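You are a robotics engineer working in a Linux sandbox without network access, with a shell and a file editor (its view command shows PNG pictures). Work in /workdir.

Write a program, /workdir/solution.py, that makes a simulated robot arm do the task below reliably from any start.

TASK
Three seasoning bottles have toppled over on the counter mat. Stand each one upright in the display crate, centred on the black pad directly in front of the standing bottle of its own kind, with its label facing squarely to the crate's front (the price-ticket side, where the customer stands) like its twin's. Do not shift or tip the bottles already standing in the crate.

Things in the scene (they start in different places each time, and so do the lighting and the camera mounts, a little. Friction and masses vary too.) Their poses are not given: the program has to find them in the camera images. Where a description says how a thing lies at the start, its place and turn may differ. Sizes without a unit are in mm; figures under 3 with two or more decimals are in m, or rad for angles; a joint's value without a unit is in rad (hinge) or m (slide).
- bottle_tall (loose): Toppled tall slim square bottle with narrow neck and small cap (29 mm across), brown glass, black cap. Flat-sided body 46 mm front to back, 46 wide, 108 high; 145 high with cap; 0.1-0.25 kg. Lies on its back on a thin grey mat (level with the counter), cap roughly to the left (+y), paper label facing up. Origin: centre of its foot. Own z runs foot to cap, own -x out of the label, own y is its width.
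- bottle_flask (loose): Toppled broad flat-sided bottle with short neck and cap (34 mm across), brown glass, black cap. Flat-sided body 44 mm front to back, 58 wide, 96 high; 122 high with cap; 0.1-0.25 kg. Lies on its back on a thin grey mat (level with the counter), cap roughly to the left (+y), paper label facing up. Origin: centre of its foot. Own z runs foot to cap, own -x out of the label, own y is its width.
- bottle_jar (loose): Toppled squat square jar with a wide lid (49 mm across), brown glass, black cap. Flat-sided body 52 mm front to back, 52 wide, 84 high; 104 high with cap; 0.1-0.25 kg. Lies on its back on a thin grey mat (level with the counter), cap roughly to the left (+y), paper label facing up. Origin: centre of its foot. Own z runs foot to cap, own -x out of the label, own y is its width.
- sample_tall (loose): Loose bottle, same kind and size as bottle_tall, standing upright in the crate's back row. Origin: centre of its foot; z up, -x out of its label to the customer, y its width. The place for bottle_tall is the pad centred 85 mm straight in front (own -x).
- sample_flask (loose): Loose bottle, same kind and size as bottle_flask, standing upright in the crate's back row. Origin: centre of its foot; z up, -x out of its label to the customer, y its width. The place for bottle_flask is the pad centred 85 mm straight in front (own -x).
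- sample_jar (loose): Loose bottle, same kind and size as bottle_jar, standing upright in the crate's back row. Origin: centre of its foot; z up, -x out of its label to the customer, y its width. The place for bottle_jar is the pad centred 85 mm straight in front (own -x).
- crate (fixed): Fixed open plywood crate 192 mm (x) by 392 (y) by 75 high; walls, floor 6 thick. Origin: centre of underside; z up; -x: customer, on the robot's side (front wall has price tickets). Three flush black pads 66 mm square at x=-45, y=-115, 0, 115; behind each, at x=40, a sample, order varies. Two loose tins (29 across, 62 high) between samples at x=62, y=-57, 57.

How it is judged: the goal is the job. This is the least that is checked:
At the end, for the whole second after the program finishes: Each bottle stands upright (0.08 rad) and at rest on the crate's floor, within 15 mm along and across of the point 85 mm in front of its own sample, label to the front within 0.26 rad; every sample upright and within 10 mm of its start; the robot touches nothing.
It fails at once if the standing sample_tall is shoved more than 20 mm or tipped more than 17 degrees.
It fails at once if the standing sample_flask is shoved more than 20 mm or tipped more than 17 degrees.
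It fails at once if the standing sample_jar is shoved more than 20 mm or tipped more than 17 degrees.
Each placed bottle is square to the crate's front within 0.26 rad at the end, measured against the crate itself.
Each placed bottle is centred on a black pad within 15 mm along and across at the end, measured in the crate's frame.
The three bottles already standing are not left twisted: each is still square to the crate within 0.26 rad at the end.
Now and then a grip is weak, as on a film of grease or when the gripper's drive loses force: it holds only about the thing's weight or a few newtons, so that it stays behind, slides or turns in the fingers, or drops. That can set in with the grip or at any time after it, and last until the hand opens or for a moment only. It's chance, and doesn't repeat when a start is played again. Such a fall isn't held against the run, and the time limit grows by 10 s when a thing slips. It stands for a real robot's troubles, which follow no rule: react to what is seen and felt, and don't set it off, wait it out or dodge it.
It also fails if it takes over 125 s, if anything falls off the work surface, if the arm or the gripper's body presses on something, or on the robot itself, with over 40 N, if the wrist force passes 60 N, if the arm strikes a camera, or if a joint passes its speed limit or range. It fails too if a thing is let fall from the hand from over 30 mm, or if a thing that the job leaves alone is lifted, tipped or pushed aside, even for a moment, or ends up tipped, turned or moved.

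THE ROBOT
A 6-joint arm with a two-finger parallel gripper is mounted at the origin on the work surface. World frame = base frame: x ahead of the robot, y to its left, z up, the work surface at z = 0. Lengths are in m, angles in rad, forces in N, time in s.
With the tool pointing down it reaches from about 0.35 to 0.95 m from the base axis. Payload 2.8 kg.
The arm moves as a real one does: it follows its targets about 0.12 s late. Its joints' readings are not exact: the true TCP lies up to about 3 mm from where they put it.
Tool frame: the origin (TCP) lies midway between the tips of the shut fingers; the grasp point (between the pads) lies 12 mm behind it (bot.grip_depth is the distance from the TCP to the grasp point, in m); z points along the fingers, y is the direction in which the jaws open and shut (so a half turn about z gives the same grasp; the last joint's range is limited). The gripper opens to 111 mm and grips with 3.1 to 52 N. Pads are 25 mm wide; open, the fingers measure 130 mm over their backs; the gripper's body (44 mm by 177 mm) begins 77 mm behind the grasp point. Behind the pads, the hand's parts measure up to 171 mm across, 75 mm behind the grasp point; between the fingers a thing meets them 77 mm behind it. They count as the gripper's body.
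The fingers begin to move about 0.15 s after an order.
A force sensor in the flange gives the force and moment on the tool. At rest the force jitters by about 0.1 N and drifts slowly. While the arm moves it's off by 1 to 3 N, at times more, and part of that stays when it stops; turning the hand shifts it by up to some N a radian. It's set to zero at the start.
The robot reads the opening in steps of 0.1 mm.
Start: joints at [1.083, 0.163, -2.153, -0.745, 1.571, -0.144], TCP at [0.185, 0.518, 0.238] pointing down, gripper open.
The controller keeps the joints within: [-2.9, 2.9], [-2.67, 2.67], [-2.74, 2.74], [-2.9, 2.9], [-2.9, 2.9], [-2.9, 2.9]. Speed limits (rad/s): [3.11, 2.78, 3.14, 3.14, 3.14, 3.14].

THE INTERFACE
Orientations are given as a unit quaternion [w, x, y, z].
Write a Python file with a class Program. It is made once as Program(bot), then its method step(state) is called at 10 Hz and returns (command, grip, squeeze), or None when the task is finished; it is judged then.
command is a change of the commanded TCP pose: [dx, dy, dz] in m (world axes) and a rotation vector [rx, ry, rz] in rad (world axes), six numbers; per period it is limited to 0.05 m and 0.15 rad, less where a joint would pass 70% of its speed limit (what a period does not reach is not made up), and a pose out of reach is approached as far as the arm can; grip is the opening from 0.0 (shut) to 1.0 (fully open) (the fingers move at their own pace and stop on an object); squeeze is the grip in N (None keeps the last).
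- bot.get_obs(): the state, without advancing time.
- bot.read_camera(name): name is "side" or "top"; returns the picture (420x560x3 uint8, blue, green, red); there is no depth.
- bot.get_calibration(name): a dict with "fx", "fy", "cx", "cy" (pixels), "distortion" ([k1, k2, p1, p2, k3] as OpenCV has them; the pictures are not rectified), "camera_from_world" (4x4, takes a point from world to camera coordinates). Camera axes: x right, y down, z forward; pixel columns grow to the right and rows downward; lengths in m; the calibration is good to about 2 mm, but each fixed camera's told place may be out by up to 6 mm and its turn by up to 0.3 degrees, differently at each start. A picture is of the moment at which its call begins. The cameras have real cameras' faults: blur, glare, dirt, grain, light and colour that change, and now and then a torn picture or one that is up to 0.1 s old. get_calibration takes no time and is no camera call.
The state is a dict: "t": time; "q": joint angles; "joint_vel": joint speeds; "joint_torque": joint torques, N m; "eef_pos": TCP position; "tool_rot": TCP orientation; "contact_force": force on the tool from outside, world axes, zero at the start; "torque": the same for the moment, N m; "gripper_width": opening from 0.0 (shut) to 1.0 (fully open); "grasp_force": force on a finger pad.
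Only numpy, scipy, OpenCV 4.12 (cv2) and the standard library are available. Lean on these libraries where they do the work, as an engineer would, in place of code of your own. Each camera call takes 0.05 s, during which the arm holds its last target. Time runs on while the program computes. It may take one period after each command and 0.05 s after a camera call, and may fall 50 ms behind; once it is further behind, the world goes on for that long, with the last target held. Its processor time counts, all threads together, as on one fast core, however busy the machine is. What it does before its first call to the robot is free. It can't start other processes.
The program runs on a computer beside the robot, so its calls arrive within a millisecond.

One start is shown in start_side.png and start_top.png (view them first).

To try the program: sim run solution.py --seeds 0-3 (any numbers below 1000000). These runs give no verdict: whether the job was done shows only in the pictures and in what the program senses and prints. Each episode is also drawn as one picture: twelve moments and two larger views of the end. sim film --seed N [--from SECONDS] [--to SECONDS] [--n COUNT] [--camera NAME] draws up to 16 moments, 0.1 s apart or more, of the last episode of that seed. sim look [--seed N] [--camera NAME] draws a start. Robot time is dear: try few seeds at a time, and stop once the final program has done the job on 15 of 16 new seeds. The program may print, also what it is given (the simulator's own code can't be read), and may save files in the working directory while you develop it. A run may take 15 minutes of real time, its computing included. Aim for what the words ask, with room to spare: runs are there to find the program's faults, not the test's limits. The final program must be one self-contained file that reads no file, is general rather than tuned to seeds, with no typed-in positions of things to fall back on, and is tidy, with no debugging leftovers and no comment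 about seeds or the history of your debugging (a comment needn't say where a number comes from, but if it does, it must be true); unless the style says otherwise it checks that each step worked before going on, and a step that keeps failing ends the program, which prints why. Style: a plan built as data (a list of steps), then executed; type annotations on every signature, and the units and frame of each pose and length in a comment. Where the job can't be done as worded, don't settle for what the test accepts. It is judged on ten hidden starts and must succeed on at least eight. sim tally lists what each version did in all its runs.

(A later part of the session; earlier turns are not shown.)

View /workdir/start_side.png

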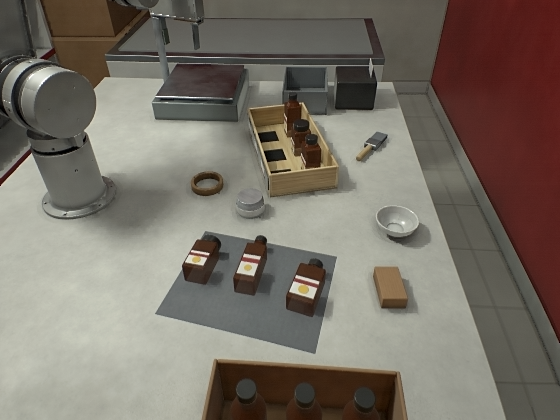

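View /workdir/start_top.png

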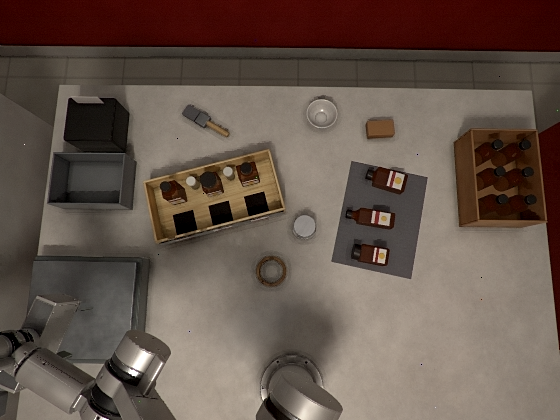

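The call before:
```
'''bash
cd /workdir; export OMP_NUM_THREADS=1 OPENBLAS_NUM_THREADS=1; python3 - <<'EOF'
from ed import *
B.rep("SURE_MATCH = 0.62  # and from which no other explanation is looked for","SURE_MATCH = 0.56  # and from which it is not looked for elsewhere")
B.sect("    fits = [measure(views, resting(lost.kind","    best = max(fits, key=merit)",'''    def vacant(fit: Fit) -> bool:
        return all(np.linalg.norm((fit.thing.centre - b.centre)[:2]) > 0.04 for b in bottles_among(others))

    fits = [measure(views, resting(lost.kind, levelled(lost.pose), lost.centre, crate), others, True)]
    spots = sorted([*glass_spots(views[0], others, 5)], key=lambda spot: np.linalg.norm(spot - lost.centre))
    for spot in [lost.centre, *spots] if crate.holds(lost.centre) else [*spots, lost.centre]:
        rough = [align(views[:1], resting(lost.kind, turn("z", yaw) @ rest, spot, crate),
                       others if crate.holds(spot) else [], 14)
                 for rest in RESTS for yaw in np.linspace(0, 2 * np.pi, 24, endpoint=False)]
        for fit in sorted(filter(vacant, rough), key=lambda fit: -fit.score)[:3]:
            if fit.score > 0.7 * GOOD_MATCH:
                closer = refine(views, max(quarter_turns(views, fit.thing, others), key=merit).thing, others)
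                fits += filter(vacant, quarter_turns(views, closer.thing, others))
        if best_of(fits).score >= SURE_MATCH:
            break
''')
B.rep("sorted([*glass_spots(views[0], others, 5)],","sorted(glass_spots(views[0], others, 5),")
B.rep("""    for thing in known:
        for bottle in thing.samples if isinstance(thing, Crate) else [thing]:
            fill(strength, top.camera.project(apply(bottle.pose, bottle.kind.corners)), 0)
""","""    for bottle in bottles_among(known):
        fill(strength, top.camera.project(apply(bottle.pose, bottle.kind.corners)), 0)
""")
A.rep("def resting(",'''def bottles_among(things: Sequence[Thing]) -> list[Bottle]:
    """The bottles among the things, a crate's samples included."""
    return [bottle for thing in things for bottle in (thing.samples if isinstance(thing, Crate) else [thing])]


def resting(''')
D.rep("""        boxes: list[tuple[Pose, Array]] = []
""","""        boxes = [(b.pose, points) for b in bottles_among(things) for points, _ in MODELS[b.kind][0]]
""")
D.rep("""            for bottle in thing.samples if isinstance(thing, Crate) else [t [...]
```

```bash
cd /workdir; sed -n '330,$p' src/../solution.py | awk '/-- job$/{exit}1' | head -c 29000
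```

```bash
cd /workdir; cat src/d_plan.py
```

```text
1347 solution.py
src/c_arm.py: 4: 123
src/d_plan.py: 176: 124
"""Stand three toppled bottles in the display crate, each in front of its twin.

Each bottle is first gripped at a slant and stood up on the mat, then gripped from above and
carried to its pad. (Doing it in one grip would swing the arm's long wrist down to the counter.)
Things are found by drawing their models and correlating the edges with both cameras' pictures.

Conventions: lengths in m, angles in rad, forces in N, times in s. A Pose is a 4x4 matrix that
takes points from a thing's own frame to the world (robot base) frame, unless its comment names
another frame. Pixels are (column, row) in the undistorted picture.
"""
from __future__ import annotations

import itertools
import math
from collections.abc import Callable, Generator, Iterable, Iterator, Sequence
from dataclasses import dataclass, replace
from typing import Any

import cv2
import numpy as np
from scipy.optimize import linear_sum_assignment
from scipy.spatial.transform import Rotation

Array = np.ndarray
Pose = np.ndarray
Colour = tuple[int, int, int]  # blue, green, red, with the counter at WHITE_LEVEL
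Command = tuple[Array, float, float]  # TCP change (m, rad; world axes), opening (0..1), squeeze (N)
Routine = Generator[Command, None, None]


class StepFailed(Exception):
    """A step did not have the effect it should have had."""


# ------------------------------------------------------------------------------------ geometry

def shift(x: float = 0.0, y: float = 0.0, z: float = 0.0) -> Pose:
    """A translation, m."""
    pose = np.eye(4)
    pose[:3, 3] = x, y, z
    return pose


def turn(axis: str, angle: float) -> Pose:
    """A rotation about the axis 'x', 'y' or 'z', rad."""
    i, j = {"x": (1, 2), "y": (2, 0), "z": (0, 1)}[axis]
    pose = np.eye(4)
    pose[i, i] = pose[j, j] = math.cos(angle)
    pose[j, i], pose[i, j] = math.sin(angle), -math.sin(angle)
    return pose


def apply(pose: Pose, points: Array) -> Array:
    """Points (m, own frame) in the frame that the pose leads to."""
    return points @ pose[:3, :3].T + pose[:3, 3]


def yawed(pose: Pose, angle: float, pivot: Array) -> Pose:
    """The pose turned by angle (rad) about the vertical through pivot (m, world)."""
    return shift(*pivot) @ turn("z", angle) @ shift(*-pivot) @ pose


def difference(start: Pose, end: Pose) -> Array:
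    """Translation (m) and rotation vector (rad) from start to end, in world axes."""
    rotation = Rotation.from_matrix(end[:3, :3] @ start[:3, :3].T)
    return np.r_[end[:3, 3] - start[:3, 3], rotation.as_rotvec()]


def between(start: Pose, end: Pose, spacing: float) -> list[Pose]:
    """Poses on the straight way after start up to end, about spacing (m, or tenths of a rad per cm) apart."""
    change = difference(start, end)
    count = 1 + int(max(np.linalg.norm(change[:3]), 0.1 * np.linalg.norm(change[3:])) / spacing)
    shares = np.arange(1, count + 1)[:, None] / count
    poses = np.tile(np.eye(4), (count, 1, 1))
    poses[:, :3, :3] = Rotation.from_rotvec(shares * change[3:]).as_matrix() @ start[:3, :3]
    poses[:, :3, 3] = start[:3, 3] + shares * change[:3]
    return list(poses)


def levelled(pose: Pose, axis: int | None = None) -> Pose:
    """The pose's rotation, tipped so that an own axis is plumb: the nearest one, or axis (0..2) pointing up."""
    nearest = int(np.abs(pose[2, :3]).argmax())
    direction = pose[:3, nearest] * np.sign(pose[2, nearest]) if axis is None else pose[:3, axis]
    result = np.eye(4)
    result[:3, :3] = Rotation.align_vectors([0, 0, 1], direction)[0].as_matrix() @ pose[:3, :3]
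    return result


def block(low: Sequence[float], high: Sequence[float]) -> Array:
    """The eight corners of an axis-aligned box, m."""
    return np.array(list(itertools.product(*zip(low, high))))


def ring(radius: float, *heights: float) -> Array:
    """Points on circles about the z axis, m."""
    angles = np.linspace(0, 2 * np.pi, 16, endpoint=False)
    return np.array([(radius * np.cos(a), radius * np.sin(a), z) for z in heights for a in angles])


# -------------------------------------------------------------------------------------- things

@dataclass(frozen=True)
class Kind:
    """A kind of bottle, in m. Own frame: origin at the foot, z to the cap, -x out of the label."""
    name: str
    depth: float
    width: float
    body: float  # height of the flat-sided body
    height: float  # with the cap
    cap_width: float
    cap_height: float
    label: tuple[float, float]  # lower and upper edge

    @property
    def centre(self) -> Array:
        """The middle of the body, m, own frame."""
        return np.array([0.0, 0.0, self.body / 2])

    @property
    def corners(self) -> Array:
        """Corners of the box round body and cap, m, own frame."""
        return block((-self.depth / 2, -self.width / 2, 0), (self.depth / 2, self.width / 2, self.height))


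# Shortest first: the hand then always passes above the bottles that it has already placed.
KINDS = (Kind("jar", 0.052, 0.052, 0.084, 0.104, 0.049, 0.016, (0.009, 0.046)),
         Kind("flask", 0.044, 0.058, 0.096, 0.122, 0.034, 0.016, (0.009, 0.055)),
         Kind("tall", 0.046, 0.046, 0.108, 0.145, 0.029, 0.017, (0.012, 0.068)))

# The crate, in m. Own frame: origin in the middle of the underside, z up, -x to the customer.
CRATE_HALF_X, CRATE_HALF_Y, CRATE_HEIGHT, CRATE_WALL = 0.096, 0.196, 0.075, 0.006
PAD_X, PAD_HALF, SAMPLE_X = -0.045, 0.033, 0.040
SLOTS_Y = (-0.115, 0.0, 0.115)
TIN_X, TINS_Y, TIN_RADIUS, TIN_HEIGHT = 0.062, (-0.057, 0.057), 0.0145, 0.062
CRATE_WALLS = [  # (inward normal, corners)
    (np.array([-s, 0.0, 0.0]), block((s * CRATE_HALF_X, -CRATE_HALF_Y, 0),
                                     (s * (CRATE_HALF_X - CRATE_WALL), CRATE_HALF_Y, CRATE_HEIGHT)))
    for s in (-1, 1)] + [
    (np.array([0.0, -s, 0.0]), block((-CRATE_HALF_X, s * CRATE_HALF_Y, 0),
                                     (CRATE_HALF_X, s * (CRATE_HALF_Y - CRATE_WALL), CRATE_HEIGHT)))
    for s in (-1, 1)]

# Ways for a bottle to rest, as rotations of its own frame. Lying, the cap points to +y.
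ON_BACK = turn("x", -np.pi / 2) @ turn("z", np.pi / 2)
RESTS = (np.eye(4), ON_BACK, ON_BACK @ turn("z", np.pi))  # upright, label up, label down


@dataclass(frozen=True, eq=False)
class Bottle:
    kind: Kind
    pose: Pose

    @property
    def centre(self) -> Array:
        """The middle of the body, m, world."""
        return apply(self.pose, self.kind.centre)

    @property
    def upright(self) -> bool:
        return bool(self.pose[2, 2] > 0.9)


@dataclass(frozen=True, eq=False)
class Crate:
    pose: Pose
    order: tuple[Kind, ...] = ()  # the samples' kinds, slot by slot; empty while unknown

    @property
    def centre(self) -> Array:
        """The middle of the underside, m, world."""
        return self.pose[:3, 3]

    @property
    def samples(self) -> list[Bottle]:
        return [Bottle(kind, self.pose @ shift(SAMPLE_X, y, CRATE_WALL))
                for kind, y in zip(self.order, SLOTS_Y)]

    def place_for(self, kind: Kind) -> Pose:
        """Where the bottle of that kind has to stand."""
        return self.pose @ shift(PAD_X, SLOTS_Y[self.order.index(kind)], CRATE_WALL)

    def holds(self, point: Array) -> bool:
        """Whether the point (m, world) is within the crate's outline."""
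        x, y, _ = apply(np.linalg.inv(self.pose), point)
        return bool(abs(x) < CRATE_HALF_X and abs(y) < CRATE_HALF_Y)


Thing = Bottle | Crate


def bottles_among(things: Sequence[Thing]) -> list[Bottle]:
    """The bottles among the things, a crate's samples included."""
    return [bottle for thing in things for bottle in (thing.samples if isinstance(thing, Crate) else [thing])]


def resting(kind: Kind, rotation: Pose, spot: Array, crate: Crate | None) -> Bottle:
    """A bottle, so rotated, on the counter or the crate's floor with its centre over spot (m, world)."""
    floor = CRATE_WALL if crate is not None and crate.holds(spot) else 0.0
    x, y, _ = spot - apply(rotation, kind.centre)
    return Bottle(kind, shift(x, y, floor - apply(rotation, kind.corners)[:, 2].min()) @ rotation)


# -------------------------------------------------------------------------------------- vision

WHITE_LEVEL = 170  # pictures are balanced so that the counter has this level in every channel
GLASS, CAP, CAP_TOP = (19, 30, 66), (22, 22, 22), (38, 38, 38)
PAPER, STRIPE, SEAL = (185, 188, 190), (60, 50, 140), (75, 160, 190)
WOOD, WOOD_RIM, WOOD_SHADE, PAD, TIN = (75, 120, 150), (90, 140, 172), (55, 92, 120), (20, 20, 20), (175, 175, 175)
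REACH = (0.25, 0.90)  # m from the base axis: the part of the counter that is searched
OVERSAMPLING = 4
CAMERA_SLACK = 6  # pixels by which a camera's calibration can be out
GOOD_MATCH = 0.45  # edge correlation from which a thing counts as seen
SURE_MATCH = 0.56  # and from which it is not looked for elsewhere
CLEAR_GAIN = 0.06  # by which another pose must match better for the expected one to be given up

Patch = tuple[Array, Colour]  # a convex solid or face: its corners (m, world) and its colour


class Camera:
    """A fixed camera, with a pixel offset that is trimmed against the arm as the job goes on."""

    def __init__(self, name: str, calibration: dict[str, Any]) -> None:
        self.name = name
        self.matrix = np.array([[calibration["fx"], 0, calibration["cx"]],
                                [0, calibration["fy"], calibration["cy"]], [0, 0, 1]])
        self.distortion = np.asarray(calibration["distortion"], float)
        self.from_world = np.asarray(calibration["camera_from_world"], float)
        self.position = np.linalg.inv(self.from_world)[:3, 3]  # m, world
        self.offset = np.zeros(2)  # pixels

    def project(self, points: Array) -> Array:
        """Pixels of points (m, world)."""
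        rays = apply(self.from_world, points) @ self.matrix.T
        return rays[..., :2] / rays[..., 2:] + self.offset

    def locate(self, pixels: Array, height: float) -> Array:
        """The points (m, world) at that height (m) which are seen at the pixels."""
        rays = np.c_[pixels - self.offset, np.ones(len(pixels))] @ np.linalg.inv(self.matrix).T
        rays = rays @ self.from_world[:3, :3]
        return self.position + rays * (height - self.position[2]) / rays[:, 2:]


def colour_channels(picture: Array) -> Array:
    """Log brightness, redness and yellowness of a balanced picture."""
    mix = np.array([[0.33, 0.33, 0.33], [0.0, -2.0, 2.0], [-1.2, 1.2, 0.0]])
    return cv2.transform(cv2.log(picture.astype(np.float32) + 0.15 * WHITE_LEVEL), mix)


def edge_field(picture: Array) -> Array:
    """Gradients of the colour channels, softly limited so that faint edges count too."""
    channels = cv2.GaussianBlur(colour_channels(picture), (5, 5), 0.8)
    across, down = (cv2.Sobel(channels, cv2.CV_32F, dx, 1 - dx, scale=1 / 8) for dx in (1, 0))
    gain = 1 / cv2.sqrt(across * across + down * down + 0.12 ** 2)
    return np.dstack([across * gain, down * gain])


class View:
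    """What a camera sees at one moment: several frames merged, undistorted and white-balanced."""

    def __init__(self, camera: Camera, frames: Sequence[Array], robot: Sequence[Array]) -> None:
        """robot: the corners (m, world) of the robot's convex parts, which hide what is behind."""
        self.camera = camera
        rows, columns = frames[0].shape[:2]
        grid = np.mgrid[0:columns:6, 0:rows:6].reshape(2, -1).T
        counter = grid[within_reach(camera.locate(grid, 0.0))]
        balanced = []
        for frame in frames:
            colours = frame[counter[:, 1], counter[:, 0]].astype(np.float32)
            brightness = colours.sum(axis=1)
            white = np.median(colours[brightness >= np.median(brightness)], axis=0)
            balanced.append(frame * (WHITE_LEVEL / np.maximum(white, 1)))
        merged = np.sort(balanced, axis=0)[len(frames) // 2]  # the median drops torn frames
        self.picture = cv2.undistort(merged, camera.matrix, camera.distortion)
        self.edges = edge_field(self.picture)
        self.clear = np.ones((rows, columns), np.uint8)
        for part in robot:
            fill(self.clear, camera.project(part), 0)


def within_reach(points: Array) -> Array:
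    """Which points (m, world) lie in the searched area ahead of the robot."""
    radius = np.hypot(points[:, 0], points[:, 1])
    return (radius > REACH[0]) & (radius < REACH[1]) & (points[:, 0] > 0.6 * radius)


def fill(canvas: Array, pixels: Array, colour: Colour | int) -> None:
    """Paint the convex hull of the pixels."""
    cv2.fillConvexPoly(canvas, cv2.convexHull(np.round(pixels * 16).astype(np.int32)), colour, shift=4)


def crop(picture: Array, corner: Array, size: Array) -> Array:
    """A window (pixels) of the picture, zero where it runs over the border."""
    rows, columns = (np.arange(corner[i], corner[i] + size[i]) for i in (1, 0))
    window = picture.take(rows, axis=0, mode="clip").take(columns, axis=1, mode="clip")
    window[(rows < 0) | (rows >= picture.shape[0])] = 0
    window[:, (columns < 0) | (columns >= picture.shape[1])] = 0
    return window


def bottle_model(kind: Kind) -> tuple[list[Patch], list[Patch]]:
    """The bottle's solids from foot to cap, and the faces of its label; m, own frame."""
    x, y, bevel = kind.depth / 2, kind.width / 2, 0.004
    body = np.vstack([block((-x, bevel - y, 0), (x, y - bevel, kind.body)),
                      block((bevel - x, -y, 0), (x - bevel, y, kind.body))])
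    collar = kind.height - kind.cap_height
    neck = np.vstack([ring(min(x, y) - bevel, kind.body), ring(0.42 * kind.cap_width, collar)])
    solids = [(body, GLASS), (neck, GLASS), (ring(kind.cap_width / 2, collar, kind.height), CAP),
              (ring(kind.cap_width / 2, kind.height), CAP_TOP)]
    low, high = kind.label
    span, edge = high - low, 0.42 * kind.width
    seal = apply(shift(-x, 0, low + 0.36 * span) @ turn("y", np.pi / 2), ring(0.18 * kind.width, 0))
    label = [(block((-x, -edge, low), (-x, edge, high)), PAPER),
             (block((-x, -edge, low + 0.62 * span), (-x, edge, low + 0.83 * span)), STRIPE), (seal, SEAL)]
    return solids, label


MODELS = {kind: bottle_model(kind) for kind in KINDS}


def bottle_patches(bottle: Bottle, eye: Array) -> list[Patch]:
    """The bottle's patches, far to near as seen from eye (m, world)."""
    solids, label = MODELS[bottle.kind]
    x, _, z = apply(np.linalg.inv(bottle.pose), eye)
    light = 0.65 - 0.35 * bottle.pose[2, 0]  # the label is brightest when it faces up
    label = [(points, tuple(round(light * level) for level in colour)) for points, colour in label]
    patches = (solids if z > bottle.kind.body else solids[::-1]) + (label if x < -bottle.kind.depth / 2 else [])
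    return [(apply(bottle.pose, points), colour) for points, colour in patches]


def crate_patches(crate: Crate, eye: Array) -> tuple[list[Patch], list[Patch]]:
```

```text
def crate_patches(crate: Crate, eye: Array) -> tuple[list[Patch], list[Patch]]:
    """The crate's patches that lie behind and in front of the bottles in it, seen from eye (m, world)."""
    own_eye = apply(np.linalg.inv(crate.pose), eye)
    behind = [(block((-CRATE_HALF_X, -CRATE_HALF_Y, CRATE_WALL), (CRATE_HALF_X, CRATE_HALF_Y, CRATE_WALL)), WOOD)]
    behind += [(block((PAD_X - PAD_HALF, y - PAD_HALF, CRATE_WALL), (PAD_X + PAD_HALF, y + PAD_HALF, CRATE_WALL)), PAD)
               for y in SLOTS_Y]
    in_front: list[Patch] = []
    for inward, corners in CRATE_WALLS:
        layer = behind if inward @ (own_eye - corners[0]) > 0 else in_front
        layer += [(corners, WOOD_SHADE), (corners[corners[:, 2] > 0], WOOD_RIM)]
    behind += [(ring(TIN_RADIUS, CRATE_WALL, CRATE_WALL + TIN_HEIGHT) + (TIN_X, y, 0), TIN) for y in TINS_Y]
    return tuple([(apply(crate.pose, points), colour) for points, colour in layer] for layer in (behind, in_front))


def scene_patches(things: Sequence[Thing], eye: Array) -> list[tuple[Thing, list[Patch]]]:
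    """The things' patches in painting order, seen from eye (m, world), each with its owner."""
    def distance(thing: Thing) -> float:
        return float(np.hypot(*(thing.centre - eye)[:2]))

    crate = next((thing for thing in things if isinstance(thing, Crate)), None)
    bottles = [(thing, thing) for thing in things if isinstance(thing, Bottle)]
    bottles += [(crate, sample) for sample in crate.samples] if crate else []
    inside, outside = [], []
    for owner, bottle in sorted(bottles, key=lambda pair: -distance(pair[1])):
        layer = inside if crate and crate.holds(bottle.centre) else outside
        layer.append((owner, bottle_patches(bottle, eye)))
    if crate is None:
        return outside
    behind, in_front = crate_patches(crate, eye)
    return [(crate, behind), *inside, (crate, in_front), *outside]


@dataclass(frozen=True)
class Match:
    """How a drawn thing agrees with one view."""
    score: float  # edge correlation, up to 1
    error: Array  # pixels from where the thing is drawn to where it is seen
    share: float  # how much of it is in sight, 0..1


def match(view: View, thing: Thing, others: Sequence[Thing], slack: int) -> Match:
    """Draw the thing among the others and slide it over the view by up to slack pixels."""
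    layers = [(owner is thing, view.camera.project(points), colour)
              for owner, patches in scene_patches([thing, *others], view.camera.position)
              for points, colour in patches]
    outline = np.vstack([pixels for own, pixels, _ in layers if own])
    corner = np.floor(outline.min(axis=0)).astype(int) - 5
    size = np.ceil(outline.max(axis=0)).astype(int) + 6 - corner
    surround = crop(view.picture, corner - 6, size + 12)
    backdrop = np.median(np.vstack([surround[0], surround[-1], surround[:, 0], surround[:, -1]]), axis=0)
    canvas = np.empty((*size[::-1] * OVERSAMPLING, 4), np.uint8)  # colour, and whose pixel it is
    cv2.rectangle(canvas, (0, 0), size * OVERSAMPLING, (*backdrop.tolist(), 0), cv2.FILLED)
    whole = np.zeros(size[::-1], np.uint8)
    for own, pixels, colour in layers:
        fill(canvas, (pixels - corner + 0.5) * OVERSAMPLING - 0.5, (*colour, 255 * own))
        if own:
            fill(whole, pixels - corner, 1)
    drawing = cv2.resize(canvas, size, interpolation=cv2.INTER_AREA)
    shown, clear = (drawing[..., 3] > 0).astype(np.uint8), crop(view.clear, corner, size)
    share = float((shown & clear & whole).sum() / whole.sum())
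    if share < 0.2:
        return Match(0.0, np.zeros(2), 0.0)
    mask = (cv2.dilate(shown, np.ones((3, 3), np.uint8)) & clear).astype(np.float32)
    template = edge_field(drawing[..., :3]) * mask[..., None]
    window = crop(view.edges, corner - slack, size + 2 * slack)
    energy = cv2.matchTemplate(np.einsum("ijk,ijk->ij", window, window), mask, cv2.TM_CCORR)
    scores = cv2.matchTemplate(window, template, cv2.TM_CCORR) / np.sqrt(energy * np.sum(template ** 2) + 1)
    _, best, _, (column, row) = cv2.minMaxLoc(scores)
    return Match(best, np.array([peak(scores[row], column), peak(scores[:, column], row)]) - slack, share)


def in_sight(views: Sequence[View], thing: Thing, others: Sequence[Thing]) -> bool:
    """Whether one of the views would show most of the thing if it were there."""
    return any(match(view, thing, others, 0).share > 0.7 for view in views)


def peak(values: Array, index: int) -> float:
    """The maximum at index, refined to a fraction of a sample by a parabola."""
    if not 0 < index < len(values) - 1:
        return float(index)
    before, at, after = values[index - 1:index + 2]
    return index + float((after - before) / (2 * (2 * at - before - after) + 1e-9))


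@dataclass(frozen=True)
class Fit:
    thing: Thing
    score: float  # edge correlation over all views


def align(views: Sequence[View], thing: Thing, others: Sequence[Thing], slack: int = CAMERA_SLACK) -> Fit:
    """Move the thing level with the counter to where the views, taken together, show it."""
    matches = [match(view, thing, others, slack) for view in views]
    weights = np.array([m.share for m in matches])
    if not weights.any():
        return Fit(thing, 0.0)
    rows, errors = [], []
    for view, m in zip(views, matches):
        pixels = view.camera.project(thing.centre + 0.001 * np.array([[0, 0, 0], [1, 0, 0], [0, 1, 0]]))
        trust = m.share * max(m.score, 0.01) ** 2
        rows.append(trust * (pixels[1:] - pixels[0]).T / 0.001)
        errors.append(trust * m.error)
    x, y = np.linalg.lstsq(np.vstack(rows), np.concatenate(errors), rcond=None)[0]
    score = float(np.average([m.score for m in matches], weights=weights))
    return Fit(replace(thing, pose=shift(x, y) @ thing.pose), score)


def refine(views: Sequence[View], thing: Thing, others: Sequence[Thing], step: float = 0.06) -> Fit:
    """Improve a thing's place and yaw, trying yaws step (rad) apart."""
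    for _ in range(5):
        fits = [align(views, replace(thing, pose=yawed(thing.pose, k * step, thing.centre)), others)
                for k in (-1, 0, 1)]
        scores = np.array([fit.score for fit in fits])
        best = int(scores.argmax())
        thing = fits[best].thing
        if best == 1:
            break
    angle = (peak(scores, best) - best) * step
    return align(views, replace(thing, pose=yawed(thing.pose, angle, thing.centre)), others)


def best_of(fits: Sequence[Fit]) -> Fit:
    return max(fits, key=lambda fit: fit.score)


def hot_spots(view: View, strength: Array, spread: float, height: float, count: int) -> list[Array]:
    """The strongest blobs (spread in pixels) of a map, as points (m, world) at that height (m)."""
    smooth = cv2.GaussianBlur(strength, (0, 0), spread)
    side = int(5 * spread) | 1
    rows, columns = np.nonzero((smooth == cv2.dilate(smooth, np.ones((side, side), np.uint8))) & (smooth > 0))
    order = np.argsort(-smooth[rows, columns])
    points = view.camera.locate(np.c_[columns, rows][order], height)
    return list(points[within_reach(points)][:count])


def glass_spots(top: View, known: Sequence[Thing], count: int) -> list[Array]:
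    """Places (m, world) where the top view shows brown glass that no known bottle accounts for."""
    _, red, yellow = cv2.split(cv2.GaussianBlur(colour_channels(top.picture), (0, 0), 1.0))
    strength = np.clip(red - 1.2 * np.abs(yellow) - 0.05, 0, 0.3) * top.clear
    for bottle in bottles_among(known):
        fill(strength, top.camera.project(apply(bottle.pose, bottle.kind.corners)), 0)
    return hot_spots(top, strength, 5.0, 0.03, count)


def find_crate(views: Sequence[View]) -> Crate:
    """Find the crate, its front to the robot, and tell which sample stands in which slot."""
    top = views[0]
    wood = np.clip(colour_channels(top.picture)[..., 2] - 0.1, 0, 0.2) * top.clear
    rough = best_of([align([top], Crate(shift(x, y) @ turn("z", yaw)), [], 50)
                     for x, y, _ in hot_spots(top, wood, 30.0, CRATE_HEIGHT / 2, 3)
                     for yaw in np.arange(-0.6, 0.61, 0.1)] or [Fit(Crate(np.eye(4)), 0.0)])
    pose = refine(views, rough.thing, [], 0.03).thing.pose
    order = max(itertools.permutations(KINDS), key=lambda kinds: order_score(views, Crate(pose, kinds)))
    fit = refine(views, Crate(pose, order), [], 0.02)
    if fit.score < 0.9 * GOOD_MATCH:
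        raise StepFailed(f"the crate is not to be seen (best match {fit.score:.2f})")
    return fit.thing


def order_score(views: Sequence[View], crate: Crate) -> float:
    """How well the crate's samples, each matched by itself, agree with the views."""
    total = 0.0
    for view in views:
        error = match(view, crate, [], CAMERA_SLACK).error
        x, y, _ = view.camera.locate((view.camera.project(crate.centre) + error)[None], 0.0)[0] - crate.centre
        seen = replace(crate, pose=shift(x, y) @ crate.pose)
        samples = seen.samples
        for sample in samples:
            total += match(view, sample, [Crate(seen.pose), *(s for s in samples if s is not sample)], 1).score
    return total


def find_toppled(views: Sequence[View], crate: Crate) -> list[Bottle]:
    """Find the three bottles that lie on their backs, caps roughly to the left."""
    def fit_at(kind: Kind, spot: Array) -> Fit:
        rough = best_of([align(views[:1], resting(kind, turn("z", yaw) @ ON_BACK, spot, None), [], 14)
                         for yaw in np.arange(-0.8, 0.81, 0.2)])
        return refine(views, rough.thing, []) if rough.score > 0.6 * GOOD_MATCH else rough

    found: list[list[Fit]] = []
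    for spot in glass_spots(views[0], [crate], 12):
        taken = [best_of(fits).thing.centre for fits in found]
        if not crate.holds(spot) and all(np.linalg.norm(spot - centre) > 0.06 for centre in taken):
            fits = [fit_at(kind, spot) for kind in KINDS]
            found += [fits] if best_of(fits).score >= GOOD_MATCH else []
        if len(found) == len(KINDS):
            places, kinds = linear_sum_assignment([[fit.score for fit in fits] for fits in found], maximize=True)
            return [found[place][kind].thing for place, kind in zip(places, kinds)]
    raise StepFailed(f"only {len(found)} of the toppled bottles are to be seen")


def quarter_turns(views: Sequence[View], bottle: Bottle, others: Sequence[Thing]) -> list[Fit]:
    """The bottle fitted with its label on each of the four sides in turn."""
    crate = next(thing for thing in others if isinstance(thing, Crate))
    rotations = [levelled(bottle.pose) @ turn("z", k * np.pi / 2) for k in range(4)]
    return [align(views, resting(bottle.kind, rotation, bottle.centre, crate), others) for rotation in rotations]


def measure(views: Sequence[View], expected: Bottle, others: Sequence[Thing], label_known: bool) -> Fit:
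    """Fit a bottle near its expected pose. It keeps the expected yaw unless the views clearly show another."""
    kept = align(views, expected, others)
    turned = refine(views, kept.thing, others)
    best = turned if turned.score > kept.score + (CLEAR_GAIN if expected.upright else 0.0) else kept
    rolled = best if label_known else best_of(quarter_turns(views, best.thing, others))
    return rolled if rolled.score > best.score + CLEAR_GAIN / 2 else best


def find_again(views: Sequence[View], lost: Bottle, others: Sequence[Thing]) -> Bottle:
    """Find a bottle that may have come to rest anywhere, in any way; lost is where it was last."""
    crate = next(thing for thing in others if isinstance(thing, Crate))

    def merit(fit: Fit) -> float:  # where the pictures leave it open, the bottle has not turned
        angle = float(np.linalg.norm(difference(lost.pose, fit.thing.pose)[3:]))
        return fit.score - CLEAR_GAIN * min(angle, 1.0)

    def vacant(fit: Fit) -> bool:
        return all(np.linalg.norm((fit.thing.centre - b.centre)[:2]) > 0.04 for b in bottles_among(others))

    fits = [measure(views, resting(lost.kind, levelled(lost.pose), lost.centre, crate), others, True)]
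    spots = sorted(glass_spots(views[0], others, 5), key=lambda spot: np.linalg.norm(spot - lost.centre))
    for spot in [lost.centre, *spots] if crate.holds(lost.centre) else [*spots, lost.centre]:
        rough = [align(views[:1], resting(lost.kind, turn("z", yaw) @ rest, spot, crate),
                       others if crate.holds(spot) else [], 14)
                 for rest in RESTS for yaw in np.linspace(0, 2 * np.pi, 24, endpoint=False)]
        for fit in sorted(filter(vacant, rough), key=lambda fit: -fit.score)[:3]:
            if fit.score > 0.7 * GOOD_MATCH:
                closer = refine(views, max(quarter_turns(views, fit.thing, others), key=merit).thing, others)
                fits += filter(vacant, quarter_turns(views, closer.thing, others))
        if best_of(fits).score >= SURE_MATCH:
            break
    best = max(fits, key=merit)
    if best.score < GOOD_MATCH:
        raise StepFailed(f"the {lost.kind.name} bottle is not to be seen at rest (best match {best.score:.2f})")
    return best.thing


def find_in_hand(views: Sequence[View], held: Bottle, fingers: Pose, others: Sequence[Thing],
                 most_slide: float) -> Bottle | None:
    """The held bottle if it has clearly turned about the jaws' axis or slid footwards, else None.

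    fingers: the pose of the point between the pads, y along the jaws' axis.
    most_slide: the longest slide (m) to look for.
    """
    def moved(tilt: float, slide: float) -> Bottle:
        return replace(held, pose=fingers @ turn("y", tilt) @ np.linalg.inv(fingers) @ held.pose @ shift(z=-slide))

    def score(tilt: float, slide: float) -> float:
        return align(views, moved(tilt, slide), others, 3 if most_slide else CAMERA_SLACK).score

    def best_among(tilts: Sequence[float], slides: Sequence[float]) -> tuple[float, float, float]:
        return max((score(tilt, slide), tilt, slide) for tilt in tilts for slide in slides)

    unmoved, slides = score(0.0, 0.0), np.arange(0.0, most_slide + 0.001, 0.012)
    if max(best_among([-0.3, 0.3], [0.0])[0], best_among([0.0], slides)[0], GOOD_MATCH) <= unmoved:
        return None
    _, tilt, slide = best_among(np.arange(-8, 9) * 0.2, slides[::2])
    best, tilt, slide = best_among(tilt + np.arange(-2, 3) * 0.06,
                                   np.unique(np.clip(slide + np.arange(-2, 3) * 0.006, 0, most_slide)))
    return moved(tilt, slide) if best > max(unmoved + CLEAR_GAIN, GOOD_MATCH) else None


# ----------------------------------------------------------------------------------------- arm

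# Link lengths, m, fitted to the arm's own joint and TCP readings.
SHOULDER_HEIGHT, UPPER_ARM, FOREARM, WRIST_LINK, WRIST_OFFSET, TOOL_LENGTH = 0.2974, 0.4162, 0.3506, 0.2191, 0.0791, 0.2318
FLANGE = turn("x", np.pi / 2) @ turn("z", np.pi / 2)  # the tool's rotation with all joints at zero
# rad: within the controller's range; joint 4 by more, which keeps the wrist off the upper arm.
JOINT_RANGE = np.array([2.8, 2.6, 2.7, 2.65, 2.8, 2.8])
JOINT_SPEED = 0.55 * np.array([3.11, 2.78, 3.14, 3.14, 3.14, 3.14])  # rad/s, a share of the limits

# The hand, m, in the tool frame: origin at the TCP, z along the fingers, y along the jaws' travel.
FULL_OPENING, FINGER_THICKNESS, FINGER_HALF_WIDTH = 0.111, 0.0095, 0.0125
PALM_Z, HAND_BACK_Z, HAND_HALF_X, HAND_HALF_Y = -0.087, -0.18, 0.022, 0.0885


def link_poses(joints: Array) -> list[Pose]:
    """Poses of shoulder, elbow, joint 4, wrist and TCP for the joint angles (rad)."""
    shoulder = turn("z", joints[0]) @ shift(z=SHOULDER_HEIGHT) @ turn("y", joints[1])
    elbow = shoulder @ shift(z=UPPER_ARM) @ turn("y", -joints[2])
    fourth = elbow @ shift(z=FOREARM) @ turn("y", joints[3])
    wrist = fourth @ shift(y=WRIST_OFFSET, z=WRIST_LINK) @ turn("z", joints[4]) @ turn("y", -joints[5]) @ FLANGE
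    return [shoulder, elbow, fourth, wrist, wrist @ shift(z=TOOL_LENGTH)]


def joints_for(tcp: Pose) -> Array | None:
    """The joint angles (rad) for a TCP pose, elbow up; None if it is out of reach or range."""
    x, y, z = tcp[:3, 3] - TOOL_LENGTH * tcp[:3, 2]
    if math.hypot(x, y) < 2 * WRIST_OFFSET:
        return None
    radius = math.sqrt(x * x + y * y - WRIST_OFFSET ** 2)
    swing = math.atan2(y, x) - math.atan2(WRIST_OFFSET, radius)
    tool = turn("z", -swing) @ tcp
    pitch, roll = math.atan2(-tool[2, 2], tool[0, 2]), math.acos(np.clip(-tool[1, 2], -1, 1))
    out, up = radius - WRIST_LINK * math.sin(pitch), z - WRIST_LINK * math.cos(pitch) - SHOULDER_HEIGHT
    cosine = (out * out + up * up - UPPER_ARM ** 2 - FOREARM ** 2) / (2 * UPPER_ARM * FOREARM)
    if abs(cosine) > 0.97 or math.sin(roll) < 0.3:  # near a singularity
        return None
    bend = math.acos(cosine)
    lean = math.atan2(out, up) - math.atan2(FOREARM * math.sin(bend), UPPER_ARM + FOREARM * cosine)
    rest = turn("z", -roll) @ turn("y", -pitch) @ tool @ FLANGE.T
    joints = np.array([swing, lean, -bend, pitch - lean - bend, roll, math.atan2(rest[2, 0], rest[0, 0])])
    return joints if np.all(np.abs(joints) < JOINT_RANGE) else None


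def robot_parts(joints: Array, opening: float) -> list[Array]:
    """Corners (m, world) of convex parts that enclose the robot, for an opening (m)."""
    shoulder, elbow, fourth, wrist, tcp = link_poses(joints)
    across = turn("x", -np.pi / 2)
    parts = [(shoulder, block((-0.06, 0.03, 0), (0.06, 0.17, UPPER_ARM))),
             (elbow @ across, ring(0.08, -0.03, 0.17)),
             (elbow, block((-0.05, -0.03, 0), (0.05, 0.06, FOREARM))),
             (fourth @ across, ring(0.052, -0.08, 0.12)),
             (fourth @ shift(y=WRIST_OFFSET), ring(0.04, 0, WRIST_LINK)),
             (wrist, ring(0.04, -0.075, 0.06)),
             (tcp, block((-HAND_HALF_X, -HAND_HALF_Y, HAND_BACK_Z), (HAND_HALF_X, HAND_HALF_Y, PALM_Z)))]
    parts += [(tcp, block((-FINGER_HALF_WIDTH, side * opening / 2, PALM_Z),
                          (FINGER_HALF_WIDTH, side * (opening / 2 + FINGER_THICKNESS), 0))) for side in (-1, 1)]
    return [apply(pose, corners) for pose, corners in parts]


@dataclass(frozen=True)
class Grip:
    """How a bottle is held."""
    tcp: Pose  # in the bottle's own frame
    width: float  # m between the pads when holding
    opening: float  # m between the pads when coming and going


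# The motion steps that plans are made of.

@dataclass(frozen=True)
class Swing:
    """Move freely, high above everything, to these joint angles (rad)."""
    joints: Array


@dataclass(frozen=True)
class Line:
    """Move the TCP straight through these poses at this speed (m/s)."""
    poses: Sequence[Pose]
    speed: float


@dataclass(frozen=True)
class Open:
    """Open the jaws to this width (m), waiting for them only if asked to."""
    width: float
    wait: bool = True


@dataclass(frozen=True)
class Close:
    """Shut the jaws on a thing of this width (m)."""
    width: float


@dataclass(frozen=True)
class Touch:
    """Creep down by at most this depth (m), until the held thing is felt to land."""
    depth: float


Motion = Swing | Line | Open | Close | Touch

PERIOD = 0.1  # s
SQUEEZE = 22.0  # N: ample for the weight, yet the bottle slides before the wrist is overloaded
FREE_SPEED, CARRY_SPEED, NEAR_SPEED, CREEP_SPEED = 0.45, 0.3, 0.18, 0.016  # m/s
TURN_SPEED = 1.35  # rad/s
BUMP_FORCE, TOUCH_FORCE = 12.0, 3.5  # N, as sudden changes: the sensor's zero wanders
WIDTH_TOLERANCE = 0.002  # m
OVERTRAVEL = 0.004  # m: all that the jaws may shut further, so as not to close over a fallen bottle


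class Arm:
    """Carries out motion steps, one command per period, watching force and grip all the while."""

    def __init__(self, state: dict[str, Any]) -> None:
        self.state = state
        self.joints = np.array(state["q"])  # rad, as commanded
        self.opening = FULL_OPENING  # m, as commanded
        self.holding: float | None = None  # m, the width of the held thing
        self.landed = False  # whether the last Touch met something
        self.forces: list[Array] = []  # N, world axes, one per period

    @property
    def tcp(self) -> Pose:
        """The commanded TCP pose."""
        return link_poses(self.joints)[-1]

    @property
    def width(self) -> float:
        """The measured opening, m."""
        return self.state["gripper_width"] * FULL_OPENING

    @property
    def pinching(self) -> bool:
        """Whether something keeps the jaws from shutting as far as commanded."""
        return self.width > self.opening + 0.0007

    def sense(self, state: dict[str, Any]) -> None:
        self.state = state
        self.forces = [*self.forces[-7:], np.array(state["contact_force"])]

    def execute(self, plan: Sequence[Motion]) -> Routine:
        for step in plan:
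            match step:
                case Swing(joints):
                    yield from self.follow(np.linspace(self.joints, joints, 20), FREE_SPEED)
                case Line(poses, speed):
                    yield from self.follow(self.joint_path(poses), speed)
                case Open(width, wait):
                    yield from self.open(width, wait)
                case Close(width):
                    yield from self.close(width)
                case Touch(depth):
                    yield from self.touch(depth)

    def joint_path(self, poses: Sequence[Pose]) -> Array:
        """Joint angles (rad) along the straight way from the present TCP pose through the poses."""
        path = [joints_for(pose) for start, end in itertools.pairwise([self.tcp, *poses])
                for pose in between(start, end, 0.01)]
        if any(joints is None for joints in path):
            raise StepFailed("the way leaves the arm's reach")
        return np.array([self.joints, *path])

    def command(self, joints: Array) -> Routine:
        """One period, heading for the joint angles (rad)."""
        change = difference(self.tcp, link_poses(joints)[-1])
        self.joints = joints
        yield change, self.opening / FULL_OPENING, SQUEEZE

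    def wait(self, periods: int) -> Routine:
        for _ in range(periods):
            yield from self.command(self.joints)

    def settle(self) -> Routine:
        """Wait until the arm has come to rest, and make up for any way that it has lost."""
        for _ in range(8):
            yield from self.wait(1)
            if np.abs(self.state["joint_vel"]).max() < 0.03:
                break
        goal, reached = self.joints, np.array(self.state["q"])
        if np.abs(goal - reached).max() > 0.02:
            self.joints = reached
            yield from self.follow(np.array([reached, goal]), NEAR_SPEED)

    def follow(self, path: Array, speed: float) -> Routine:
        """Run along joint angles (rad) within the speed limits (speed: the TCP's, m/s), with soft ramps."""
        changes = np.array([difference(a, b) for a, b in itertools.pairwise(link_poses(q)[-1] for q in path)])
        durations = np.max([np.linalg.norm(changes[:, :3], axis=1) / speed,
                            np.linalg.norm(changes[:, 3:], axis=1) / TURN_SPEED,
                            np.abs(np.diff(path, axis=0) / JOINT_SPEED).max(axis=1)], axis=0)
        times = np.r_[0, np.cumsum(durations)]
        if times[-1] < 0.005:
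            return
        count = math.ceil(times[-1] / PERIOD)
        ramp = np.array([1, 2, 2, 1]) / 6
        ticks = np.arange(2 - len(ramp), count + len(ramp)) * times[-1] / count
        for joints in np.transpose([np.convolve(np.interp(ticks, times, q), ramp, "valid") for q in path.T]):
            yield from self.command(joints)
            yield from self.guard()

    def guard(self) -> Routine:
        """Halt and fail if the hand has met something or the held thing is going."""
        sudden = self.forces[-1] - np.median(self.forces[:-2] or self.forces, axis=0)
        if np.linalg.norm(sudden) > BUMP_FORCE:
            fault = "the hand has bumped into something"
        elif self.holding is not None and abs(self.width - self.holding) > WIDTH_TOLERANCE:
            fault = "the bottle has slipped out of its grip"
        else:
            return
        reached = np.array(self.state["q"])
        eased = joints_for(shift(z=0.005) @ link_poses(reached)[-1])
        yield from self.command(reached if eased is None else eased)
        yield from self.wait(3)
        self.forces = self.forces[-1:]
        raise StepFailed(fault)

    def open(self, width: float, wait: bool) -> Routine:
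        self.opening, self.holding = width, None
        for _ in range(15 if wait else 0):
            yield from self.wait(1)
            if self.width > width - 0.004:
                self.forces = self.forces[-1:]  # the load that the jaws let go of is no bump
                return
        if wait:
            raise StepFailed("the jaws do not open")

    def close(self, width: float) -> Routine:
        yield from self.settle()
        self.opening = width - OVERTRAVEL
        yield from self.wait(3)
        for _ in range(15):
            before = self.width
            yield from self.wait(1)
            if abs(self.width - before) < 0.0003:
                break
        if abs(self.width - width) > WIDTH_TOLERANCE:
            raise StepFailed(f"the jaws have shut to {self.width * 1000:.0f} mm, not {width * 1000:.0f} mm")
        self.holding = self.width

    def touch(self, depth: float) -> Routine:
        self.landed = False
        yield from self.wait(2)
        level = np.mean([force[2] for force in self.forces[-2:]])
        for _ in range(round(depth / (CREEP_SPEED * PERIOD))):
            yield from self.command(self.joint_path([shift(z=-CREEP_SPEED * PERIOD) @ self.tcp])[-1])
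            if self.forces[-1][2] - level > TOUCH_FORCE:
                self.landed = True
                lag = self.state["eef_pos"][2] - self.tcp[2, 3]
                yield from self.command(self.joint_path([shift(z=np.clip(lag, 0, 0.004) + 0.0003) @ self.tcp])[-1])
                return


# ------------------------------------------------------------------------------------ planning

HOVER_HEIGHT = 0.21  # m: from this TCP height the hand clears the bottles in the crate
CARRY_HEIGHT = CRATE_HEIGHT + 0.022  # m, of a carried bottle's lowest point
LOW_HEIGHT = 0.014  # m, of the lowest point of a bottle that is only turned or nudged
LANDING_BAND = 0.009  # m above its expected landing from which a bottle creeps down
LANES_X = (-0.145, -0.125, -0.11)  # m, crate frame: lines along its front on which bottles travel
EASY_RADIUS = 0.45  # m from the base axis: with the wrist this far out, the elbow has room at any height
WANTED_CLEARANCE, LEAST_CLEARANCE = 0.010, 0.003  # m
# The counter holds things that are not modelled; these parts of the robot stay above them, m.
HAND_HEADROOM, ARM_HEADROOM, WRIST_HEADROOM = 0.055, 0.05, 0.105
LINK_RADIUS, WRIST_RADIUS = 0.048, 0.037  # m, of the housings of joint 4 and joint 6


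def lattice(low: Sequence[float], high: Sequence[float], spacing: float) -> Array:
    """Points on the surface of an axis-aligned box, at most spacing apart, m."""
    axes = [np.linspace(a, b, 1 + math.ceil((b - a) / spacing)) for a, b in zip(low, high)]
    points = np.stack(np.meshgrid(*axes), axis=-1).reshape(-1, 3)
    return points[(np.isclose(points, low) | np.isclose(points, high)).any(axis=1)]


HAND_POINTS = lattice((-HAND_HALF_X, -HAND_HALF_Y, PALM_Z - 0.04), (HAND_HALF_X, HAND_HALF_Y, PALM_Z), 0.02)
FINGER_POINTS = lattice((-FINGER_HALF_WIDTH, 0, PALM_Z), (FINGER_HALF_WIDTH, FINGER_THICKNESS, 0), 0.0125)
BOTTLE_POINTS = {kind: lattice(kind.corners[0], kind.corners[-1], 0.02) for kind in KINDS}


class Obstacles:
    """Known things as boxes, for measuring clearances."""

    def __init__(self, things: Sequence[Thing]) -> None:
        boxes = [(b.pose, points) for b in bottles_among(things) for points, _ in MODELS[b.kind][0]]
        for thing in things:
            if isinstance(thing, Crate):
                boxes += [(thing.pose, corners) for _, corners in CRATE_WALLS]
                boxes += [(thing.pose @ shift(TIN_X, y, CRATE_WALL), ring(TIN_RADIUS, 0, TIN_HEIGHT)) for y in TINS_Y]
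        self.to_box = np.array([np.linalg.inv(pose @ shift(*(points.max(axis=0) + points.min(axis=0)) / 2))
                                for pose, points in boxes])
        self.halves = np.array([np.ptp(points, axis=0) / 2 for _, points in boxes])

    def distance(self, points: Array) -> float:
        """The least distance (m) from the points (m, world) to any box; zero inside one."""
        local = self.to_box[:, :3, :3] @ points.T + self.to_box[:, :3, 3:]
        outside = np.maximum(np.abs(local) - self.halves[..., None], 0)
        return float(np.sqrt((outside ** 2).sum(axis=1).min()))


def robot_clearance(tcp: Pose, opening: float, obstacles: Obstacles) -> float:
    """The room (m) that the robot has at a TCP pose with the jaws at an opening (m); negative if none."""
    joints = joints_for(tcp)
    if joints is None:
        return -1.0
    _, _, fourth, wrist, _ = link_
```

```text
# ------------------------------------------------------------------------------------ planning

HOVER_HEIGHT = 0.21  # m: from this TCP height the hand clears the bottles in the crate
CARRY_HEIGHT = CRATE_HEIGHT + 0.022  # m, of a carried bottle's lowest point
LOW_HEIGHT = 0.014  # m, of the lowest point of a bottle that is only turned or nudged
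LANDING_BAND = 0.009  # m above its expected landing from which a bottle creeps down
LANES_X = (-0.145, -0.125, -0.11)  # m, crate frame: lines along its front on which bottles travel
EASY_RADIUS = 0.45  # m from the base axis: with the wrist this far out, the elbow has room at any height
WANTED_CLEARANCE, LEAST_CLEARANCE = 0.010, 0.003  # m
# The counter holds things that are not modelled; these parts of the robot stay above them, m.
HAND_HEADROOM, ARM_HEADROOM, WRIST_HEADROOM = 0.055, 0.05, 0.105
LINK_RADIUS, WRIST_RADIUS = 0.048, 0.037  # m, of the housings of joint 4 and joint 6


def lattice(low: Sequence[float], high: Sequence[float], spacing: float) -> Array:
    """Points on the surface of an axis-aligned box, at most spacing apart, m."""
    axes = [np.linspace(a, b, 1 + math.ceil((b - a) / spacing)) for a, b in zip(low, high)]
    points = np.stack(np.meshgrid(*axes), axis=-1).reshape(-1, 3)
    return points[(np.isclose(points, low) | np.isclose(points, high)).any(axis=1)]


HAND_POINTS = lattice((-HAND_HALF_X, -HAND_HALF_Y, PALM_Z - 0.04), (HAND_HALF_X, HAND_HALF_Y, PALM_Z), 0.02)
FINGER_POINTS = lattice((-FINGER_HALF_WIDTH, 0, PALM_Z), (FINGER_HALF_WIDTH, FINGER_THICKNESS, 0), 0.0125)
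BOTTLE_POINTS = {kind: lattice(kind.corners[0], kind.corners[-1], 0.02) for kind in KINDS}


class Obstacles:
    """Known things as boxes, for measuring clearances."""

    def __init__(self, things: Sequence[Thing]) -> None:
        boxes = [(b.pose, points) for b in bottles_among(things) for points, _ in MODELS[b.kind][0]]
        for thing in things:
            if isinstance(thing, Crate):
                boxes += [(thing.pose, corners) for _, corners in CRATE_WALLS]
                boxes += [(thing.pose @ shift(TIN_X, y, CRATE_WALL), ring(TIN_RADIUS, 0, TIN_HEIGHT)) for y in TINS_Y]
        self.to_box = np.array([np.linalg.inv(pose @ shift(*(points.max(axis=0) + points.min(axis=0)) / 2))
                                for pose, points in boxes])
        self.halves = np.array([np.ptp(points, axis=0) / 2 for _, points in boxes])

    def distance(self, points: Array) -> float:
        """The least distance (m) from the points (m, world) to any box; zero inside one."""
        local = self.to_box[:, :3, :3] @ points.T + self.to_box[:, :3, 3:]
        outside = np.maximum(np.abs(local) - self.halves[..., None], 0)
        return float(np.sqrt((outside ** 2).sum(axis=1).min()))


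def robot_clearance(tcp: Pose, opening: float, obstacles: Obstacles) -> float:
    """The room (m) that the robot has at a TCP pose with the jaws at an opening (m); negative if none."""
    joints = joints_for(tcp)
    if joints is None:
        return -1.0
    _, _, fourth, wrist, _ = link_poses(joints)
    links = apply(fourth, np.array([(0, y, 0) for y in (-0.03, 0.03, WRIST_OFFSET)]
                                   + [(0, WRIST_OFFSET, z) for z in np.linspace(0.05, WRIST_LINK, 4)]))
    hand = apply(tcp, HAND_POINTS)
    fingers = apply(tcp, np.vstack([(FINGER_POINTS + (0, opening / 2, 0)) * (1, side, 1) for side in (-1, 1)]))
    return min(obstacles.distance(np.vstack([hand, fingers])), obstacles.distance(links) - LINK_RADIUS,
               hand[:, 2].min() - HAND_HEADROOM, links[:, 2].min() - LINK_RADIUS - ARM_HEADROOM,
               wrist[2, 3] - WRIST_RADIUS - WRIST_HEADROOM)


def way_up(tcp: Pose) -> list[Pose]:
    """TCP poses from a grip to the hover: plumb until off the bottle, then outwards if the arm is cramped."""
    rise = max(HOVER_HEIGHT - tcp[2, 3], 0.0)
    wrist = (tcp[:3, 3] - TOOL_LENGTH * tcp[:3, 2])[:2]
    outwards = wrist * max(EASY_RADIUS / np.linalg.norm(wrist) - 1, 0.0)
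    plumb = 0.09 if tcp[2, 3] > 0.03 else 0.055  # off a standing or a lying bottle
    return [shift(z=min(plumb, rise)) @ tcp, shift(*outwards, rise) @ tcp]


def along(poses: Sequence[Pose], spacing: float) -> list[Pose]:
    """Poses about spacing (m) apart on the straight way through the given ones."""
    return [poses[0], *(pose for start, end in itertools.pairwise(poses) for pose in between(start, end, spacing))]


def lifted(bottle: Bottle, height: float) -> Pose:
    """The bottle's pose moved plumb until its lowest point is at that height, m."""
    return shift(z=height - apply(bottle.pose, bottle.kind.corners)[:, 2].min()) @ bottle.pose


@dataclass(frozen=True)
class Transfer:
    """One pick and place. The routes are poses of the bottle."""
    start: Bottle
    goal: Bottle
    grip: Grip
    outward: Sequence[Pose]  # from the lift-off to where the hold is checked
    inward: Sequence[Pose]  # from there to above the goal
    doubt: float = 0.0  # m by which the landing may come later than planned

    def pick(self) -> list[Motion]:
        tcp = self.start.pose @ self.grip.tcp
        above, hover = way_up(tcp)
        return [Open(self.grip.opening, wait=False),
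                Swing(joints_for(hover)),
                Line([above, tcp], NEAR_SPEED),
                Close(self.grip.width),
                Line([pose @ self.grip.tcp for pose in self.outward], CARRY_SPEED)]

    def put(self) -> list[Motion]:
        landing = shift(z=LANDING_BAND) @ self.goal.pose
        return [*(Line([pose @ self.grip.tcp], NEAR_SPEED) for pose in [*self.inward, landing]),
                Touch(2.5 * LANDING_BAND + self.doubt),
                Open(self.grip.opening)]

    def rescue(self, tcp: Pose) -> list[Motion]:
        """From this TCP pose, set down a bottle that is held in some unknown way, and may hang low."""
        ends = [bottle.pose @ self.grip.tcp for bottle in (self.start, self.goal)]
        route = [pose @ self.grip.tcp for pose in along([*self.outward, *self.inward], 0.02)]
        away = [np.linalg.norm(pose[:2, 3] - tcp[:2, 3]) for pose in [*ends, *route]]
        if min(away[:2]) < 0.03:
            return [Touch(tcp[2, 3] - ends[int(np.argmin(away[:2]))][2, 3] + LANDING_BAND)]
        onward = [shift(z=0.05) @ pose for pose in [tcp, *route[int(np.argmin(away[2:])):]]]
        height = self.goal.kind.height + CRATE_WALL + 0.015 - ends[1][2, 3]  # m: the fingertips above the cap
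        return [Line(onward, NEAR_SPEED), Line([shift(z=height) @ ends[1]], NEAR_SPEED), Touch(height + LANDING_BAND)]

    def clearance(self, obstacles: Obstacles, floor: float) -> float:
        """The least room (m) anywhere on the way; the check stops once it is down to floor (m)."""
        room = math.inf
        for bottle in (self.start, self.goal):
            tcp = bottle.pose @ self.grip.tcp
            for pose in along([tcp, *way_up(tcp)], 0.03):
                room = min(room, robot_clearance(pose, self.grip.opening, obstacles))
                if room <= floor:
                    return room
        route = along([*self.outward, *self.inward], 0.025)
        for pose in route:
            room = min(room, robot_clearance(pose @ self.grip.tcp, self.grip.width, obstacles),
                       obstacles.distance(apply(pose, BOTTLE_POINTS[self.start.kind])))
            if room <= floor:
                return room
        last_joint = [joints_for(pose @ self.grip.tcp)[5] for pose in route]
        return room if np.all(np.abs(np.diff(last_joint)) < 1.0) else -1.0


def grips_for(bottle: Bottle, slants: Sequence[float], grip_depth: float) -> Iterator[Grip]:
    """Grips across the flat sides, the most wanted first.

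    slants: rad from plumb, about the jaws' axis; over a lying bottle the hand leans to the cap's side.
    grip_depth: m from the TCP to the middle of the pads.
    """
    kind, up = bottle.kind, np.array([0.0, 0.0, 1.0])
    if bottle.upright:  # deep but with the palm clear of the cap, or else just below the shoulder
        sides = (1, 0)
        points = [bottle.pose[:3, 3] + z * up for z in (max(kind.height - 0.062, 0.62 * kind.body), kind.body - 0.012)]
    else:  # a little beyond the middle if possible, with the fingertips off the floor
        sides = (int(np.abs(bottle.pose[2, :2]).argmin()),)
        lift = 0.028 - (kind.width, kind.depth)[sides[0]] / 2
        points = [bottle.centre + lift * up + z * bottle.pose[:3, 2] for z in (0.008, -0.01, 0.026)]
    for point, spare, slant, side in itertools.product(points, (0.032, 0.02), slants, sides):
        width, jaws, tcp = (kind.depth, kind.width)[side], bottle.pose[:3, side], np.eye(4)
        lean = np.cross(jaws, up) if bottle.upright else bottle.pose[:3, 2]
        fingers = -math.sin(slant) * lean - math.cos(slant) * up
        tcp[:3] = np.c_[np.cross(jaws, fingers), jaws, fingers, point + grip_depth * fingers]
        for pose in (tcp @ turn("z", np.pi), tcp):  # the first leaves joint 6 free for the turn to the crate
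            if joints_for(pose) is not None:
                yield Grip(np.linalg.inv(bottle.pose) @ pose, width, width + spare)


def low_route(start: Bottle, goal: Bottle, grip: Grip, floor: float) -> Transfer:
    """Turn or nudge a bottle just above the floor (m), the TCP at one height."""
    pivot = grip.tcp[:3, 3]
    reach = max(apply(pose, pivot)[2] - apply(pose, start.kind.corners)[:, 2].min()
                for pose in along([start.pose, goal.pose], 0.01))
    height = floor + LOW_HEIGHT + reach
    return Transfer(start, goal, grip, [shift(z=height - apply(b.pose, pivot)[2]) @ b.pose for b in (start, goal)], [])


def high_routes(start: Bottle, goal: Bottle, grip: Grip, crate: Crate) -> Iterator[Transfer]:
    """Carry a bottle above the crate's rim, entering over its front; or else above the bottles in it."""
    swing_room = 0.04 * (start.upright != goal.upright)  # m, for the foot to swing down
    first, last = lifted(start, CARRY_HEIGHT + swing_room), lifted(goal, CARRY_HEIGHT)
    if crate.holds(goal.centre) and not crate.holds(start.centre):
        start_y, goal_y = apply(np.linalg.inv(crate.pose), np.array([start.centre, goal.centre]))[:, 1]
        for x in LANES_X:
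            lane = [crate.pose @ shift(x, y, CARRY_HEIGHT) for y in (np.clip(start_y, -CRATE_HALF_Y, CRATE_HALF_Y), goal_y)]
            yield Transfer(start, goal, grip, [first, *lane], [last])
    else:
        yield Transfer(start, goal, grip, [first, last], [])
    yield Transfer(start, goal, grip, [shift(z=0.08) @ first, shift(z=0.08) @ last], [])


def roomiest(options: Iterable[Transfer], obstacles: Obstacles) -> Transfer | None:
    """The first option with room to spare, or else the one with the most room, if that will do."""
    best, most = None, LEAST_CLEARANCE
    for option in options:
        room = option.clearance(obstacles, most)
        if room >= WANTED_CLEARANCE:
            return option
        if room > most + 0.001:
            best, most = option, room
    return best


@dataclass(frozen=True)
class Planner:
    """Plans transfers for one bottle among the other things."""
    crate: Crate
    obstacles: Obstacles
    spots: Sequence[Array]  # m, world: places on the counter that are clear of unmodelled things
    grip_depth: float  # m from the TCP to the middle of the pads

    def usable_grips(self, bottle: Bottle, slants: Sequence[float], count: int) -> list[Grip]:
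        """Up to count grips (slants in rad) that the hand can get to, those with room to spare first."""
        roomy, tight = [], []
        for grip in grips_for(bottle, slants, self.grip_depth):
            room = Transfer(bottle, bottle, grip, [bottle.pose], []).clearance(self.obstacles, LEAST_CLEARANCE)
            if room > LEAST_CLEARANCE:
                (roomy if room >= WANTED_CLEARANCE else tight).append(grip)
            if len(roomy) == count:
                break
        return (roomy + tight)[:count]

    def stand(self, bottle: Bottle) -> Transfer | None:
        """Stand a lying bottle up where it is, if that is on a clear spot with its cap roughly to the left."""
        if bottle.pose[1, 2] < 0.7 or all(np.linalg.norm((spot - bottle.centre)[:2]) > 0.05 for spot in self.spots):
            return None

        def options() -> Iterator[Transfer]:
            for grip in grips_for(bottle, (0.7, 0.6, 0.5, 0.45), self.grip_depth):
                under_hand = apply(bottle.pose, grip.tcp[:3, 3] * (0, 0, 1))
                yield low_route(bottle, resting(bottle.kind, levelled(bottle.pose, 2), under_hand, None), grip, 0.0)

        return roomiest(options(), self.obstacles)

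    def move(self, bottle: Bottle) -> Transfer | None:
        """Move a bottle, lying or standing as it is, to a clear spot from where the job can go on."""
        grips = self.usable_grips(bottle, (0.0, 0.3, -0.3, 0.6, -0.6), 6)
        if bottle.upright:
            rotations, go_on = [turn("z", yaw) for yaw in (np.pi / 2, 0.0)], self.shelve
        else:
            heading = math.atan2(-bottle.pose[0, 2], bottle.pose[1, 2])
            rotations, go_on = [turn("z", yaw - heading) @ levelled(bottle.pose) for yaw in (-0.1, -0.35)], self.stand

        def options() -> Iterator[Transfer]:
            for spot, rotation in itertools.product(self.spots if grips else [], rotations):
                goal = resting(bottle.kind, rotation, spot, None)
                room = self.obstacles.distance(apply(goal.pose, BOTTLE_POINTS[bottle.kind]))
                if room > WANTED_CLEARANCE and go_on(goal) is not None:
                    change = difference(bottle.pose, goal.pose)
                    near = np.linalg.norm(goal.centre - bottle.centre) < 0.07 and abs(change[5]) < 0.7
                    for grip in grips:
                        yield from [low_route(bottle, goal, grip, 0.0)] if near else []
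                        yield from high_routes(bottle, goal, grip, self.crate)

        return roomiest(options(), self.obstacles)

    def shelve(self, bottle: Bottle) -> Transfer | None:
        """Bring a standing bottle to its pad, gripped by its sides so that the fingers fit in."""
        if not bottle.upright:
            return None
        goal = Bottle(bottle.kind, self.crate.place_for(bottle.kind))
        grips = [grip for grip in grips_for(bottle, (0.0,), self.grip_depth) if abs(grip.tcp[1, 1]) > 0.9]
        near = self.crate.holds(bottle.centre) and np.linalg.norm(bottle.centre - goal.centre) < 0.06
        nudges = [low_route(bottle, goal, grip, CRATE_WALL) for grip in grips if near]
        carries = (route for grip in grips for route in high_routes(bottle, goal, grip, self.crate))
        return roomiest(nudges, self.obstacles) or roomiest(carries, self.obstacles)
```

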